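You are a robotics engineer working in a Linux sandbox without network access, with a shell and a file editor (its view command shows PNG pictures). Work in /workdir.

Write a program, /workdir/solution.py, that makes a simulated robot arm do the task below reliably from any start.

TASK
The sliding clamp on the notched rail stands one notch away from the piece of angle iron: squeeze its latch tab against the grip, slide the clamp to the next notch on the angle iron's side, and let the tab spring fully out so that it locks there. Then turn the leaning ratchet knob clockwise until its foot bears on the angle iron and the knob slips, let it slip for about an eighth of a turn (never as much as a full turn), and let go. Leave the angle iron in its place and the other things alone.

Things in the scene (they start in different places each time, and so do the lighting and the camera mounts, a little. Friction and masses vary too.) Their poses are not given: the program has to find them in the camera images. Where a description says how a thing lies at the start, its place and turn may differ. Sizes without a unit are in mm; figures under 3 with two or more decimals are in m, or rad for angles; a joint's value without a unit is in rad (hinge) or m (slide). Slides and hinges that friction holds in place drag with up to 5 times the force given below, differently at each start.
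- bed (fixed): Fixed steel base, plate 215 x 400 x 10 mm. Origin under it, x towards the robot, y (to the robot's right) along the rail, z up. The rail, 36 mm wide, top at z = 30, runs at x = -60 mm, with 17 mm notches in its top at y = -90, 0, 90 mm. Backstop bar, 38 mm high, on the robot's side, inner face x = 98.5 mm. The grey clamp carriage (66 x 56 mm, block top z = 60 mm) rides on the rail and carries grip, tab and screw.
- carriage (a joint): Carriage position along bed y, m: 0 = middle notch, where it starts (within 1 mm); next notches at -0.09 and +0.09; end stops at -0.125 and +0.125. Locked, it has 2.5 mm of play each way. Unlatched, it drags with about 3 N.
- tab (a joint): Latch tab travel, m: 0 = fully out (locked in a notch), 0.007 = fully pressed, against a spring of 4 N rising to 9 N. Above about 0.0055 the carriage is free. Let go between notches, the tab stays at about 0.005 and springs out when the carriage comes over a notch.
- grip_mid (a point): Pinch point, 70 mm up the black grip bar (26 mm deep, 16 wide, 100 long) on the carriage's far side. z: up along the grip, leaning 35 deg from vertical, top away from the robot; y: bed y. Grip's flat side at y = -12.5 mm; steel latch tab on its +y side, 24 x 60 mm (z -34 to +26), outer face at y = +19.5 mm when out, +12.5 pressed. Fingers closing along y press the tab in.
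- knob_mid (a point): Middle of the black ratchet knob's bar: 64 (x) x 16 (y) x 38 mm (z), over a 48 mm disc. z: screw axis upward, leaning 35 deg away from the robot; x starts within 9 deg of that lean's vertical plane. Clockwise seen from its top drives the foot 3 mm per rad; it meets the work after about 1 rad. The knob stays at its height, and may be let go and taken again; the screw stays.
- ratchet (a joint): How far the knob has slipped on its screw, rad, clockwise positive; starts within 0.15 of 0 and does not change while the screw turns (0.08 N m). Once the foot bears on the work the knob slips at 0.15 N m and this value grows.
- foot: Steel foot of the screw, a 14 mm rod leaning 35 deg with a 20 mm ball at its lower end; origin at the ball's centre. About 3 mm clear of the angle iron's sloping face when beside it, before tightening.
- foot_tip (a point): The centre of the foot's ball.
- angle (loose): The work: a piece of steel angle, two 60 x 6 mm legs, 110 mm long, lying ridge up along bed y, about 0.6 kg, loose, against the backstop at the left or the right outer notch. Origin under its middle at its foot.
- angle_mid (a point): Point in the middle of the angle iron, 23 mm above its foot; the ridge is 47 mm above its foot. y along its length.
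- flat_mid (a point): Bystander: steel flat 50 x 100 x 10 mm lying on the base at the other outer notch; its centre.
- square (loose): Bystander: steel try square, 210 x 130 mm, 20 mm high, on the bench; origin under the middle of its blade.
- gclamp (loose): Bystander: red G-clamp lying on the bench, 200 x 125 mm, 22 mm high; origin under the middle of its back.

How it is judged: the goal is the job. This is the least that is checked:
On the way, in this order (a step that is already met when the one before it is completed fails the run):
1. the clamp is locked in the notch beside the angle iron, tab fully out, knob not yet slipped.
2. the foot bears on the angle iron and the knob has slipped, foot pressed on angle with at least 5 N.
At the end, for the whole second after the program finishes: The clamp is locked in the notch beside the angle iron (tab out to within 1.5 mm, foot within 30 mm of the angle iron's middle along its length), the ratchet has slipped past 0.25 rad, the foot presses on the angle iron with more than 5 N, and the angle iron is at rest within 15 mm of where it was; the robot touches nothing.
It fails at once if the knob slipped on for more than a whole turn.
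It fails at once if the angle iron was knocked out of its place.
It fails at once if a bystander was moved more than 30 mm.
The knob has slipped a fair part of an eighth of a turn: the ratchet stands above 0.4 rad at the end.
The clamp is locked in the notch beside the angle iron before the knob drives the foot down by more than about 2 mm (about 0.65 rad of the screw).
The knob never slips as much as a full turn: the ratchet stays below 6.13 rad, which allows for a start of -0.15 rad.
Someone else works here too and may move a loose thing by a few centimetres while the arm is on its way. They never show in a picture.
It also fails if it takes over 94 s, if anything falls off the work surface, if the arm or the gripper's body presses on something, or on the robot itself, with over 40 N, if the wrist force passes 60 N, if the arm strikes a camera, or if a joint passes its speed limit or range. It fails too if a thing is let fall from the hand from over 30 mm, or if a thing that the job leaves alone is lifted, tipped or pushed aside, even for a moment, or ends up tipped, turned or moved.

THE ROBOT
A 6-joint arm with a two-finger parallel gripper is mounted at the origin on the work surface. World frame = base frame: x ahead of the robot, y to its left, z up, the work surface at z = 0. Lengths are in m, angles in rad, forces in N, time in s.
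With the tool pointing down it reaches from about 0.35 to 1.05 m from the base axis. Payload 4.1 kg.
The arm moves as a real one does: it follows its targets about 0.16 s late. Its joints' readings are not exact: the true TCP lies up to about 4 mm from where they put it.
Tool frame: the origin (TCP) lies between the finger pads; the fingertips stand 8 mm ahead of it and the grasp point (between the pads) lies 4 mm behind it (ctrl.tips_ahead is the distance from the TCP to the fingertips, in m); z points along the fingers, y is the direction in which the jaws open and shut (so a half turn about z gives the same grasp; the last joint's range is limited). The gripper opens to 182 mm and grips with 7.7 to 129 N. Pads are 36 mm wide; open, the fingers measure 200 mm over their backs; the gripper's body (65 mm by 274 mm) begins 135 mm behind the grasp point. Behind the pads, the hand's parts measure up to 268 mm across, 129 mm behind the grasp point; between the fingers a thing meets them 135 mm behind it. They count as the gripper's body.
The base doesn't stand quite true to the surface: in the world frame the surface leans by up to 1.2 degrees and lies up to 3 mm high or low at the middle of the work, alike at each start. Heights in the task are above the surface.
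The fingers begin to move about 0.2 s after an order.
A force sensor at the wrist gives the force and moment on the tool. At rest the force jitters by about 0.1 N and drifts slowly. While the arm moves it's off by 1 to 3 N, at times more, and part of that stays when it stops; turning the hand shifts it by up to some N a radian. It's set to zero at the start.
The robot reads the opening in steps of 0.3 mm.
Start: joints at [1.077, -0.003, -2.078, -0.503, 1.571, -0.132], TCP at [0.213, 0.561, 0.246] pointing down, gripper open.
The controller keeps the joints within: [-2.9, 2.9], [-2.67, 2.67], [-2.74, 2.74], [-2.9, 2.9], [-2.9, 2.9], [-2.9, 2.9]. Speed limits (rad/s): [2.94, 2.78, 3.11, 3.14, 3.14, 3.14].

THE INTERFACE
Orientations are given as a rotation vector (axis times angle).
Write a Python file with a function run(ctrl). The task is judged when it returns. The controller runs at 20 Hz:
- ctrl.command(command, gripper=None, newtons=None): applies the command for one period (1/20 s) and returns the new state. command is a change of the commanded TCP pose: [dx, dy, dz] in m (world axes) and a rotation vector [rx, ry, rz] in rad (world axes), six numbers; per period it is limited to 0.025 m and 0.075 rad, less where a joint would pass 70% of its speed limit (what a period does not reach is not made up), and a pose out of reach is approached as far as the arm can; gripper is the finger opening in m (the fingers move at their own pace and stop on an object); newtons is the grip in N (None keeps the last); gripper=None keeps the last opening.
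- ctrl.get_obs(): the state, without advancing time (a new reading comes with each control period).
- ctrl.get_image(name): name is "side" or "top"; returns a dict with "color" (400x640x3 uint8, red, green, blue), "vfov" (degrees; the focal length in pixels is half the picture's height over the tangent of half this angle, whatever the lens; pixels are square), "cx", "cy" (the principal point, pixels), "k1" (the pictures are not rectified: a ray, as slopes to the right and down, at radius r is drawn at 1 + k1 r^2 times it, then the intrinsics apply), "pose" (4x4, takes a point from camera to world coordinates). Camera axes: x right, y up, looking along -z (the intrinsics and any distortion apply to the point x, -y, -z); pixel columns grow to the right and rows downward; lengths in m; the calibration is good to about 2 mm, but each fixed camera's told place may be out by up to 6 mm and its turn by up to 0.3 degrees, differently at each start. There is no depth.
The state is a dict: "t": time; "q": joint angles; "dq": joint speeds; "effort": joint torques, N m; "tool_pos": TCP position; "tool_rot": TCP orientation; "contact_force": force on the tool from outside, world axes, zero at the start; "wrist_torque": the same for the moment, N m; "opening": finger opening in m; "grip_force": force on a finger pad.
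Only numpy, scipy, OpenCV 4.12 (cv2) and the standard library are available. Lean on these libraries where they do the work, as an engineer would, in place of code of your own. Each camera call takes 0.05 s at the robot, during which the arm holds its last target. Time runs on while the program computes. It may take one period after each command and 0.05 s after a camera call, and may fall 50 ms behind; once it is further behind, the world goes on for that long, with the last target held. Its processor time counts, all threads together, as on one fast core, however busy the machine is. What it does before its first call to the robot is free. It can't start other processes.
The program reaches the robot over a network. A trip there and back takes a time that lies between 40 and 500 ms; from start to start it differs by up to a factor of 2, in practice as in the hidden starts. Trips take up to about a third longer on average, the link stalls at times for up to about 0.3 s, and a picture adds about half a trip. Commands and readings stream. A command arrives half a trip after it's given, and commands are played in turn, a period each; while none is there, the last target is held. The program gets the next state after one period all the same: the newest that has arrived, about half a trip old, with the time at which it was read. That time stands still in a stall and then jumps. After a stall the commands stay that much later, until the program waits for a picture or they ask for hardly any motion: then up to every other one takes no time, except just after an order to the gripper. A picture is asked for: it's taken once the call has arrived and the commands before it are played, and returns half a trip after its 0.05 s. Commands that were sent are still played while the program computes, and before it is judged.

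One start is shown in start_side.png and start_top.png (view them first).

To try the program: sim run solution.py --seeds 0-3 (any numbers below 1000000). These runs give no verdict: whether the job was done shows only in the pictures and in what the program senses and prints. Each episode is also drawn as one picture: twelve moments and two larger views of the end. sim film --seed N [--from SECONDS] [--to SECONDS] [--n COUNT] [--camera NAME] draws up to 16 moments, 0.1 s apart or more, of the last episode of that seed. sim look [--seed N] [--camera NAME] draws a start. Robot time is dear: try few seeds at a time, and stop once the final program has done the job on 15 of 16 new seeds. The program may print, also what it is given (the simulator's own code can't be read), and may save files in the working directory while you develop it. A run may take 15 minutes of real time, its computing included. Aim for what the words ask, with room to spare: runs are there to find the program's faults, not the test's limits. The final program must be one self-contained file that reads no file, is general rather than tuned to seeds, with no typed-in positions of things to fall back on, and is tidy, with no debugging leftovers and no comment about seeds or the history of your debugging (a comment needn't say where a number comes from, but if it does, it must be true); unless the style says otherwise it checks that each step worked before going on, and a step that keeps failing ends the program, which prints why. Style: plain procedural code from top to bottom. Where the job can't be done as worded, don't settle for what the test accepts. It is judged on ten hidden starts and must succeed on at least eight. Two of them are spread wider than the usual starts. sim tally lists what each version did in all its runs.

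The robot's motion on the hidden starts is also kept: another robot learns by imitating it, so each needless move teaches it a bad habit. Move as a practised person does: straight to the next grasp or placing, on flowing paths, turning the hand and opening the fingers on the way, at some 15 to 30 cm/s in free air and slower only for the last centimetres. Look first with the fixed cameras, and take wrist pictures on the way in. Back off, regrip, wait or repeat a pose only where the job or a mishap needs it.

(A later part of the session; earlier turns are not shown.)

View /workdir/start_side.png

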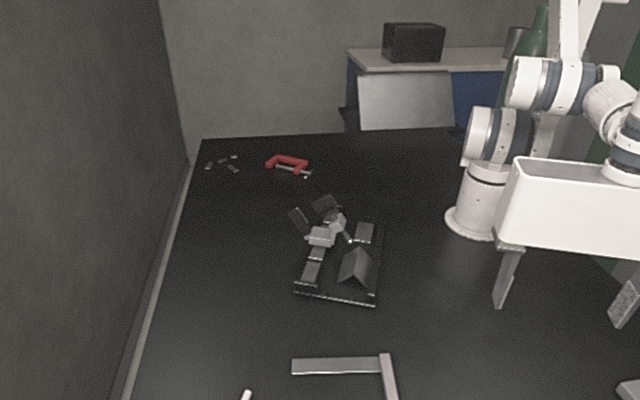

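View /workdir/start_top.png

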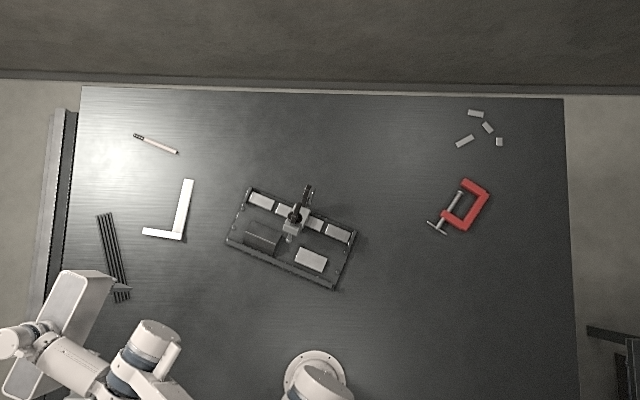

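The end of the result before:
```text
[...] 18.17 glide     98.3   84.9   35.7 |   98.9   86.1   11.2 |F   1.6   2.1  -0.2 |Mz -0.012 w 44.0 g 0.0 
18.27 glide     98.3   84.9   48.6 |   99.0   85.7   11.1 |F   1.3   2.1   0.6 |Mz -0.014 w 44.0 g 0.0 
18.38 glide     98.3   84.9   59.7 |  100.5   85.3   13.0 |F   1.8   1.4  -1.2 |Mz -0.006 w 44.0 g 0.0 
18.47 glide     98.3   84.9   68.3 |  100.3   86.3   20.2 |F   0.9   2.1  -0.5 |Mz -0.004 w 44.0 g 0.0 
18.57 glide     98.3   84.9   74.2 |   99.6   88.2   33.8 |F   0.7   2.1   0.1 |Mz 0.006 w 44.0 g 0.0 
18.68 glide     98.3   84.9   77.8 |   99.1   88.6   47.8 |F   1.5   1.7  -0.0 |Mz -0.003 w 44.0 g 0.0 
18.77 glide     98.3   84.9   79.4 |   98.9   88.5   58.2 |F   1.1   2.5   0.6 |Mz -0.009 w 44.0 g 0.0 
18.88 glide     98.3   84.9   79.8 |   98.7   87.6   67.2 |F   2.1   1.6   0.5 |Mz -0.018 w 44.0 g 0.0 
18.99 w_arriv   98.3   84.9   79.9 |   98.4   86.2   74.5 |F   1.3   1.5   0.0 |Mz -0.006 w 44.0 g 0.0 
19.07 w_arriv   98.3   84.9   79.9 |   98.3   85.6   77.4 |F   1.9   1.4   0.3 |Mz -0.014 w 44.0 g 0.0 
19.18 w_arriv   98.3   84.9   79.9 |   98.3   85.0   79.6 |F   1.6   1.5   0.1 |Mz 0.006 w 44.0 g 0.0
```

```bash
cd /workdir; python3 - <<'E'
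import pickle,numpy as np
from scipy.spatial.transform import Rotation as Rot
np.set_printoptions(precision=1,suppress=True,linewidth=200,floatmode='fixed')
log,A,_=pickle.load(open('logs/0.pkl','rb'));A=A[0]
# Jacobian from the log (local linear fit), to turn pose errors into joint errors
ii=[l for l in log if 5<l['t']<26]
def pose(p,r): return np.r_[p,(Rot.from_rotvec(r)*Rot.from_rotvec(ii[0]['Rc']).inv()).as_rotvec()@A]
for l in log:
    if 5.4<l['t']<17.6 and round(l['t']*20)%3==0:
        e=(pose(l['pc'],l['Rc'])-pose(l['tcp'],l['tool_rot']))*1e3
        print(f"{l['t']:.2f} {l['tag'][:7]:8s}",e,'F',l['F'],'q',(l['q']-ii[0]['q'])*1e3,'tau',l['effort'])
E
```

```text
5.42 close_o  [-0.2 -0.4 -0.7  0.6 -1.4  1.1] F [0.3 0.1 0.5] q [-1.9  0.0 -0.1 -0.0 -0.0 -0.0] tau [-30.4 -46.1   8.1  -9.6  -2.1  -1.2]
5.53 close_o  [-0.2 -0.4 -0.7  0.6 -1.4  1.1] F [0.2 0.2 0.5] q [-1.9 -0.0 -0.1  0.0 -0.0 -0.0] tau [-30.4 -46.2   8.1  -9.6  -2.1  -1.2]
5.72 close_o  [-0.2 -2.5 -0.7 -1.3 -1.4  0.9] F [-2.0 -7.2 -0.6] q [-1.8  0.0 -0.1 -0.0 -1.8 -0.1] tau [-30.4 -46.4   8.0  -9.6  -1.2  -1.1]
5.97 slide_t  [-0.1 -8.2 -0.7 -1.4 -1.4  0.9] F [-2.0 -6.7 -0.4] q [-1.8  0.0 -0.1 -0.0 -1.9 -0.1] tau [-23.0 -44.1   9.7  -9.4  -1.0  -1.0]
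6.01 slide_t  [ -0.1 -10.6  -0.7  -1.4  -1.4   0.9] F [-1.9 -6.7 -0.4] q [-1.8  0.0 -0.1 -0.0 -1.9 -0.1] tau [-21.6 -43.7  10.1  -9.4  -0.9  -0.8]
6.17 slide_t  [ -0.1 -20.0  -0.7  -1.4  -1.4   0.9] F [-1.9 -6.7 -0.4] q [-1.8  0.0 -0.1 -0.0 -1.9 -0.1] tau [ -6.5 -38.9  13.8  -9.0  -0.3  -0.0]
6.33 slide_t  [ -0.1 -31.7  -0.7  -1.1  -1.4   1.4] F [-0.8 -3.7  0.4] q [-1.9  0.0 -0.1 -0.0 -1.7  0.3] tau [ 31.2 -28.2  23.7  -7.9   1.0   1.6]
6.47 slide_t  [ -0.2 -43.5  -0.7  -4.5  -2.0   6.0] F [ 3.7 11.4 20.1] q [ 2.5  0.6  0.8 -0.2 -2.6  8.6] tau [ 44.3 -15.0  34.1  -6.1   3.7   1.6]
6.62 slide_t  [  0.0 -50.6  -0.7  -8.7  -3.1   6.3] F [23.6 10.3 21.1] q [14.8  3.2  4.9  0.2  0.2 19.0] tau [ 40.6 -14.6  38.6  -3.8   5.0   1.6]
6.75 slide_t  [  0.2 -53.3  -0.7  -8.1  -3.8   6.4] F [31.9 10.9 22.9] q [28.8  6.7 10.6  1.2  8.7 30.6] tau [ 40.1 -10.6  40.8  -3.0   5.0   1.4]
6.88 slide_t  [  0.1 -48.8  -0.8  -7.8  -3.5   6.3] F [34.4 10.4 23.6] q [43.9 11.2 18.4  4.3 17.6 42.9] tau [ 38.5 -11.5  40.9  -3.7   4.8   1.5]
6.92 slide_t  [  0.1 -47.1  -0.8  -7.6  -3.4   6.2] F [36.6 10.3 24.0] q [50.2 13.3 21.8  5.5 21.4 48.0] tau [ 37.5 -11.3  40.6  -4.0   4.6   1.5]
7.07 slide_t  [  0.1 -40.6  -0.8  -7.1  -3.2   5.9] F [38.1 10.2 24.3] q [67.4 19.2 31.7  8.9 31.8 61.8] tau [ 35.3 -11.7  40.7  -4.5   4.4   1.5]
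7.22 slide_t  [  0.2 -30.7  -0.8  -6.5  -3.1   5.6] F [36.6  9.0 22.2] q [83.1 25.2 41.5 12.1 41.3 74.5] tau [ 33.2 -12.4  40.2  -4.5   4.0   1.5]
7.37 w_slide  [  0.2 -20.6  -0.9  -6.0  -3.0   5.3] F [38.9  9.3 24.2] q [95.1 30.0 49.4 14.5 48.6 84.1] tau [ 31.1 -13.1  39.6  -4.9   3.8   1.3]
7.53 w_slide  [  0.3 -14.2  -0.8  -5.8  -3.0   4.9] F [37.9  8.7 24.2] q [102.4  33.1  54.4  15.8  53.0  89.7] tau [ 29.1 -14.9  39.4  -4.7   3.6   1.4]
7.81 w_slide  [  0.3 -12.5  -0.9  -5.7  -3.0   5.1] F [37.1  9.2 22.9] q [104.4  33.9  55.8  16.3  54.2  91.5] tau [ 31.5 -13.2  40.3  -4.7   3.7   1.4]
8.10 w_slide  [  0.3 -12.5  -0.9  -5.7  -3.0   5.2] F [37.2  9.0 22.9] q [104.4  33.9  55.8  16.4  54.2  91.6] tau [ 31.4 -13.1  40.4  -4.7   3.7   1.5]
8.25 w_slide  [  0.3 -12.5  -0.9  -5.7  -3.0   5.2] F [37.2  9.2 23.0] q [104.4  33.9  55.8  16.4  54.2  91.6] tau [ 31.4 -13.2  40.3  -4.8   3.7   1.5]
8.43 push_in  [  0.3 -10.3  -0.9  -5.7  -3.0   5.2] F [37.1  9.2 22.9] q [104.4  33.9  55.8  16.4  54.2  91.6] tau [ 31.4 -13.3  40.3  -4.7   3.7   1.4]
8.57 push_in  [ 0.3 -8.0 -0.9 -5.7 -3.0  5.2] F [37.2  9.1 22.9] q [104.4  33.9  55.8  16.4  54.2  91.6] tau [ 29.5 -14.4  39.6  -4.7   3.6   1.4]
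8.72 push_in  [ 0.5 -6.0 -0.5 -6.0 -2.7  5.4] F [ 4.0 10.2  5.6] q [104.3  34.4  55.6  16.0  53.8  91.7] tau [ 18.1 -27.2  34.4  -5.2   3.1   0.7]
8.86 push_in  [ 0.7 -3.6 -0.1 -5.9 -2.1  5.3] F [1.6 5.1 5.2] q [104.4  35.1  55.7  15.9  54.1  91.7] tau [  6.6 -33.9  28.7  -5.8   2.7   0.0]
9.03 push_in  [ 0.7 -1.3 -0.1 -5.8 -2.1  5.3] F [1.6 4.3 5.1] q [104.4  35.2  55.7  15.9  54.2  91.7] tau [  5.3 -38.2  27.7  -5.3   3.4  -0.8]
9.15 push_in  [ 0.7  1.0 -0.1 -5.4 -2.1  4.4] F [1.8 6.4 6.1] q [104.3  35.2  55.7  15.9  54.5  90.8] tau [  4.6 -42.2  27.1  -4.8   4.0  -1.1]
9.32 push_in  [ 0.6  3.3 -0.1 -5.4 -2.1  1.8] F [2.9 6.1 6.3] q [104.3  35.1  55.7  16.0  54.6  88.1] tau [ -9.5 -50.4  20.1  -5.5   3.4  -1.2]
9.45 push_in  [ 0.6  5.6 -0.1 -5.4 -2.0  0.0] F [3.5 6.1 6.4] q [104.3  35.1  55.7  16.0  54.6  86.4] tau [-19.6 -56.3  15.2  -6.1   2.9  -1.2]
9.62 push_in  [ 0.6  7.8 -0.1 -5.4 -2.0 -2.3] F [3.5 6.0 5.5] q [104.3  35.1  55.7  16.0  54.6  84.0] tau [-33.1 -63.9   8.7  -6.7   2.2  -1.3]
9.88 push_in  [ 0.6  9.1  1.4 -1.3  1.2 -2.4] F [-2.0 -6.1  5.7] q [100.0  35.1  52.5  15.8  56.6  80.1] tau [-33.6 -90.1   6.3  -7.7   0.4  -1.2]
9.92 push_in  [ 0.5  9.8  1.4  1.7  1.6 -2.0] F [ -7.9 -10.0  -1.4] q [98.9 34.7 51.8 15.6 58.9 79.5] tau [-34.4 -87.5   5.4  -7.0  -0.4  -1.3]
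10.05 w_move_  [ 0.5  9.2  1.5  4.3  1.5 -1.9] F [ -8.7 -10.9  -1.9] q [96.4 33.6 49.7 14.4 60.1 77.7] tau [-37.1 -89.2   6.7  -6.7  -1.1  -1.2]
10.18 w_move_  [ 0.5  7.7  1.5  5.5  1.6 -1.9] F [ -9.3 -11.0  -1.5] q [94.2 32.9 48.3 13.9 60.1 75.9] tau [-37.1 -89.9   6.6  -6.4  -1.6  -1.3]
10.22 w_move_  [ 0.5  7.2  1.5  5.9  1.7 -1.9] F [ -9.4 -10.8  -1.9] q [93.5 32.6 47.8 13.7 60.1 75.3] tau [-37.1 -90.1   6.6  -6.5  -1.7  -1.2]
10.53 slide_t  [ 0.6  4.7  1.6  7.0  1.8 -2.1] F [-7.5 -7.6 -1.0] q [90.4 31.6 46.0 13.1 59.4 72.6] tau [-33.6 -89.1   7.5  -6.3  -2.1  -1.0]
10.66 slide_t  [ 0.6  1.8  1.6  7.0  1.8 -2.0] F [-8.7 -8.5 -1.6] q [90.3 31.5 45.9 13.1 59.4 72.6] tau [-35.0 -89.6   7.4  -6.3  -2.1  -1.1]
10.81 slide_t  [ 0.6 -3.5  1.6  7.0  1.8 -2.0] F [-8.6 -8.6 -1.7] q [90.3 31.5 45.9 13.1 59.4 72.6] tau [-34.2 -89.2   7.5  -6.3  -2.0  -1.0]
10.97 slide_t  [ 0.6 -9.8  1.6  7.0  1.8 -2.0] F [-8.5 -8.6 -1.7] q [90.3 31.5 45.9 13.1 59.4 72.6] tau [-20.5 -82.2  12.7  -5.8  -1.6  -0.4]
11.07 slide_t  [  0.6 -13.7   1.6   7.0   1.8  -2.0] F [-8.6 -8.6 -1.8] q [90.3 31.5 45.9 13.1 59.4 72.6] tau [ -1.8 -72.3  20.5  -5.1  -0.9   0.5]
11.11 slide_t  [  0.6 -15.5   1.6   7.0   1.8  -2.0] F [-8.6 -8.6 -1.8] q [90.3 31.5 45.9 13.1 59.4 72.6] tau [  5.0 -68.4  23.5  -4.8  -0.6   0.9]
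11.25 slide_t  [  0.5 -19.0   1.6   6.9   1.8   1.0] F [-6.3 -7.3 -0.7] q [90.4 31.5 45.9 13.1 59.3 75.7] tau [ 32.6 -50.9  37.9  -3.4   0.9   1.5]
11.41 w_slide  [  0.4 -20.1   1.5   4.0   1.0   4.4] F [-17.4   9.2  -5.9] q [93.6 31.9 46.9 13.0 58.2 81.7] tau [ 40.5 -38.8  48.4  -1.7   2.7   1.6]
11.72 w_slide  [  0.5 -12.8   1.4  -1.7  -0.5   3.7] F [ 1.8  9.1 -3.7] q [104.2  35.3  52.7  13.9  58.4  89.8] tau [ 33.6 -36.8  49.3  -0.3   4.9   1.7]
11.87 w_slide  [  0.5 -11.1   1.4  -2.0  -0.5   3.4] F [ 1.8  8.9 -3.7] q [106.4  36.2  54.3  14.5  59.3  91.3] tau [ 33.3 -37.3  49.0  -0.4   4.6   1.7]
11.97 w_slide  [  0.5 -10.8   1.4  -1.6  -0.5   3.5] F [ 1.9  9.1 -3.2] q [106.5  36.3  54.4  14.5  59.8  91.5] tau [ 34.1 -36.8  49.3  -0.3   4.7   1.6]
12.03 w_slide  [  0.5 -10.8   1.4  -1.6  -0.5   3.5] F [ 2.0  9.0 -3.3] q [106.5  36.3  54.4  14.5  59.8  91.5] tau [ 34.0 -36.8  49.4  -0.3   4.6   1.6]
12.32 w_slide  [  0.5 -10.8   1.4  -1.6  -0.5   3.5] F [ 1.9  9.0 -3.2] q [106.5  36.3  54.4  14.5  59.8  91.6] tau [ 34.1 -36.9  49.4  -0.2   4.7   1.7]
12.47 push_in  [ 0.5 -9.3  1.4 -1.6 -0.5  3.5] F [ 2.0  8.9 -3.2] q [106.5  36.3  54.4  14.5  59.8  91.6] tau [ 34.1 -37.0  49.4  -0.3   4.6   1.6]
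12.61 push_in  [ 0.5 -7.1  1.4 -1.6 -0.5  3.5] F [ 2.0  9.0 -3.1] q [106.5  36.3  54.4  14.5  59.8  91.6] tau [ 34.0 -36.9  49.4  -0.3   4.7   1.7]
12.92 push_in  [ 0.5 -2.6  1.5 -1.6 -0.4  3.7] F [-3.0  8.3 -6.8] q [106.5  36.3  54.4  14.4  59.8  91.7] tau [ 12.0 -50.0  39.2  -1.3   3.8   0.5]
13.05 push_in  [ 0.5 -0.3  1.5 -1.6 -0.4  3.7] F [-3.1  8.2 -6.6] q [106.5  36.3  54.4  14.4  59.8  91.7] tau [  1.3 -56.5  33.7  -1.8   3.3  -0.3]
13.22 push_in  [ 0.5  1.9  1.5 -1.6 -0.4  3.7] F [-3.1  8.1 -6.6] q [106.5  36.3  54.4  14.4  59.8  91.7] tau [-12.2 -64.5  26.9  -2.5   2.6  -1.3]
13.33 push_in  [ 0.5  4.2  1.5 -1.6 -0.4  1.8] F [-2.3  8.2 -6.6] q [106.5  36.3  54.4  14.5  59.8  89.8] tau [-21.7 -70.0  22.2  -3.0   2.1  -1.1]
13.51 push_in  [ 0.5  6.4  1.5 -1.5 -0.4 -0.6] F [-0.9  7.2 -6.8] q [106.5  36.3  54.4  14.5  59.8  87.4] tau [-32.2 -78.3  15.3  -3.7   1.4  -1.1]
13.67 push_in  [ 0.9  6.8  1.1  0.2 -0.4 -0.3] F [ 4.4  6.9 -3.5] q [103.6  36.3  54.4  14.5  59.9  85.4] tau [-27.6 -85.6   9.0  -4.4   0.7  -1.2]
13.78 push_in  [ 1.0  7.8  1.1  1.9 -0.2 -1.1] F [ 2.1 -7.7  2.2] q [102.3  36.1  53.9  14.4  60.9  83.5] tau [-35.3 -87.7   7.3  -4.7   0.3  -1.1]
13.82 push_in  [ 0.9  8.5  1.1  2.4 -0.2 -1.3] F [-8.0 -9.2 -3.6] q [102.1  35.8  53.6  14.2  61.3  83.1] tau [-37.5 -88.7   7.4  -4.8  -0.2  -1.3]
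13.97 w_do_jo  [ 0.9  7.3  1.1  4.2  0.2 -1.4] F [-16.1 -14.7  -2.3] q [100.0  35.2  52.5  14.1  61.9  81.3] tau [-36.3 -92.0   5.6  -5.3  -1.1  -1.3]
14.07 w_do_jo  [ 0.9  7.2  1.1  7.3  0.2 -2.1] F [-16.4 -19.1  -3.7] q [98.8 34.6 51.3 13.1 64.3 79.6] tau [-41.1 -92.8   5.8  -4.4  -2.4  -1.3]
14.10 w_do_jo  [ 0.9  7.2  1.1  7.9  0.1 -2.3] F [-17.0 -20.1  -4.1] q [98.6 34.5 51.1 12.9 64.8 79.3] tau [-41.2 -92.7   6.0  -4.2  -2.6  -1.2]
14.26 w_do_jo  [ 0.9  6.2  1.1  7.7  0.0 -2.5] F [ 0.2  2.1 -0.2] q [97.5 33.9 50.1 12.6 63.9 78.1] tau [-36.9 -90.0   6.8  -3.9  -1.9  -1.1]
14.42 glide    [ 0.9  3.0  1.7  4.5 -1.0 -0.6] F [-0.1  0.2  0.8] q [94.9 32.3 49.0 12.6 59.2 78.0] tau [-29.6 -87.3   8.5  -2.6  -2.0  -1.2]
14.55 glide    [ 1.0  1.6 11.2  2.7 -2.6  0.1] F [0.2 0.2 0.6] q [94.0 30.7 48.7 12.6 56.7 78.0] tau [-30.1 -85.3   8.2  -1.0  -2.0  -1.4]
14.72 glide    [ 3.6  0.3 34.2  1.3 -2.3  0.1] F [-0.1  0.3  1.2] q [93.7 29.8 48.7 14.0 55.1 77.7] tau [-30.7 -82.3  28.5   2.4  -2.0  -1.2]
14.87 glide    [12.4 -2.5 59.4 -0.4  8.4  0.5] F [-0.7 -2.4 -5.7] q [93.2 29.9 57.5 33.5 54.4 76.9] tau [-32.4 -56.7  70.9   1.4  -2.1  -1.3]
15.00 glide    [37.5 -6.0 50.0  0.9  0.0  0.1] F [-0.2  0.5 -0.2] q [ 92.3  29.8 103.6  71.3  54.2  76.4] tau [-30.2 -32.5  55.8   2.7  -2.5  -1.1]
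15.28 glide    [ 60.4 -11.9  -8.9   1.0   1.7   0.1] F [-1.7 -0.1  0.0] q [ 91.7  15.2 186.8 170.8  54.2  75.8] tau [   7.8 -139.6   20.5    1.7   -1.2    0.6]
15.30 glide    [ 60.7 -12.7 -19.0   1.1   0.9   0.0] F [-1.7  0.1 -2.6] q [ 91.8   8.5 186.6 176.4  54.2  75.8] tau [  16.8 -139.9    1.9    0.4   -0.9    1.2]
15.47 glide    [ 37.3 -14.0 -49.8   1.1 -12.3   4.0] F [0.2 0.2 2.8] q [ 94.5 -56.9 142.7 184.7  54.2  83.0] tau [ 35.9 -86.8 -14.2  -5.6   1.5   1.2]
15.62 glide    [ 14.3 -11.9 -46.8  -2.6  -6.4   4.5] F [ 0.2 -0.4  2.6] q [ 103.1 -113.1   57.7  161.6   56.1   90.2] tau [ 28.6 -62.8   3.2 -10.3   2.2   1.2]
15.77 glide    [  4.1 -10.1 -32.0  -2.9  -4.1   4.3] F [ 0.4 -0.1  0.4] q [ 109.1 -144.9  -17.7  120.0   59.5   94.8] tau [ 28.0 -65.3  11.4 -10.2   2.2   1.2]
15.91 glide    [  1.3  -9.1 -17.7  -2.4  -2.6   5.0] F [-0.2 -0.2  0.1] q [ 112.1 -157.3  -64.0   87.2   61.9   97.8] tau [ 34.0 -71.2  10.9 -10.2   2.4   1.2]
16.22 w_arriv  [ 0.0 -1.5 -1.9 -1.1 -0.8  0.8] F [0.1 0.1 0.5] q [ 123.1 -162.2 -103.0   53.9   69.7  102.6] tau [ 28.2 -77.9  11.0  -9.7   2.2   1.2]
16.52 close_o  [-0.2  0.3 -1.0 -0.7 -1.7 -0.3] F [ 0.2 -0.1  0.3] q [ 125.5 -162.9 -105.6   50.9   71.3  103.5] tau [ 29.2 -77.4   8.7  -9.6   2.3   1.2]
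16.77 close_o  [-0.3  0.4 -0.7 -0.4 -1.5 -0.1] F [ 0.1 -0.0  0.3] q [ 125.6 -163.0 -106.2   50.6   71.7  103.8] tau [ 29.4 -77.4   8.7  -9.7   2.2   1.2]
16.82 close_o  [-0.3  0.4 -0.7 -0.3 -1.5 -0.1] F [-0.0 -0.1  0.2] q [ 125.6 -163.0 -106.2   50.6   71.7  103.8] tau [ 29.4 -77.5   8.7  -9.6   2.3   1.2]
17.07 close_o  [-0.3  0.4 -0.7 -0.3 -1.4 -0.1] F [ 0.1 -0.1  0.2] q [ 125.6 -163.0 -106.3   50.5   71.8  103.8] tau [ 29.4 -77.4   8.7  -9.6   2.3   1.3]
17.10 close_o  [-0.3  0.4 -0.7 -0.3 -1.4 -0.0] F [ 0.1 -0.3  0.4] q [ 125.6 -163.0 -106.3   50.5   71.7  103.8] tau [ 29.4 -77.4   8.7  -9.7   2.3   1.1]
17.25 close_o  [-0.3 -3.4 -0.7 -0.8 -1.5  0.1] F [0.6 9.3 1.1] q [ 125.4 -163.1 -106.4   50.5   71.2  103.9] tau [ 29.4 -76.5   8.8  -9.6   2.3   1.2]
17.42 close_o  [-0.3 -5.7 -0.7 -0.6 -1.5  0.8] F [0.3 6.1 1.2] q [ 125.5 -163.1 -106.4   50.5   71.4  104.6] tau [ 29.6 -76.8   8.9  -9.7   2.4   1.0]
```

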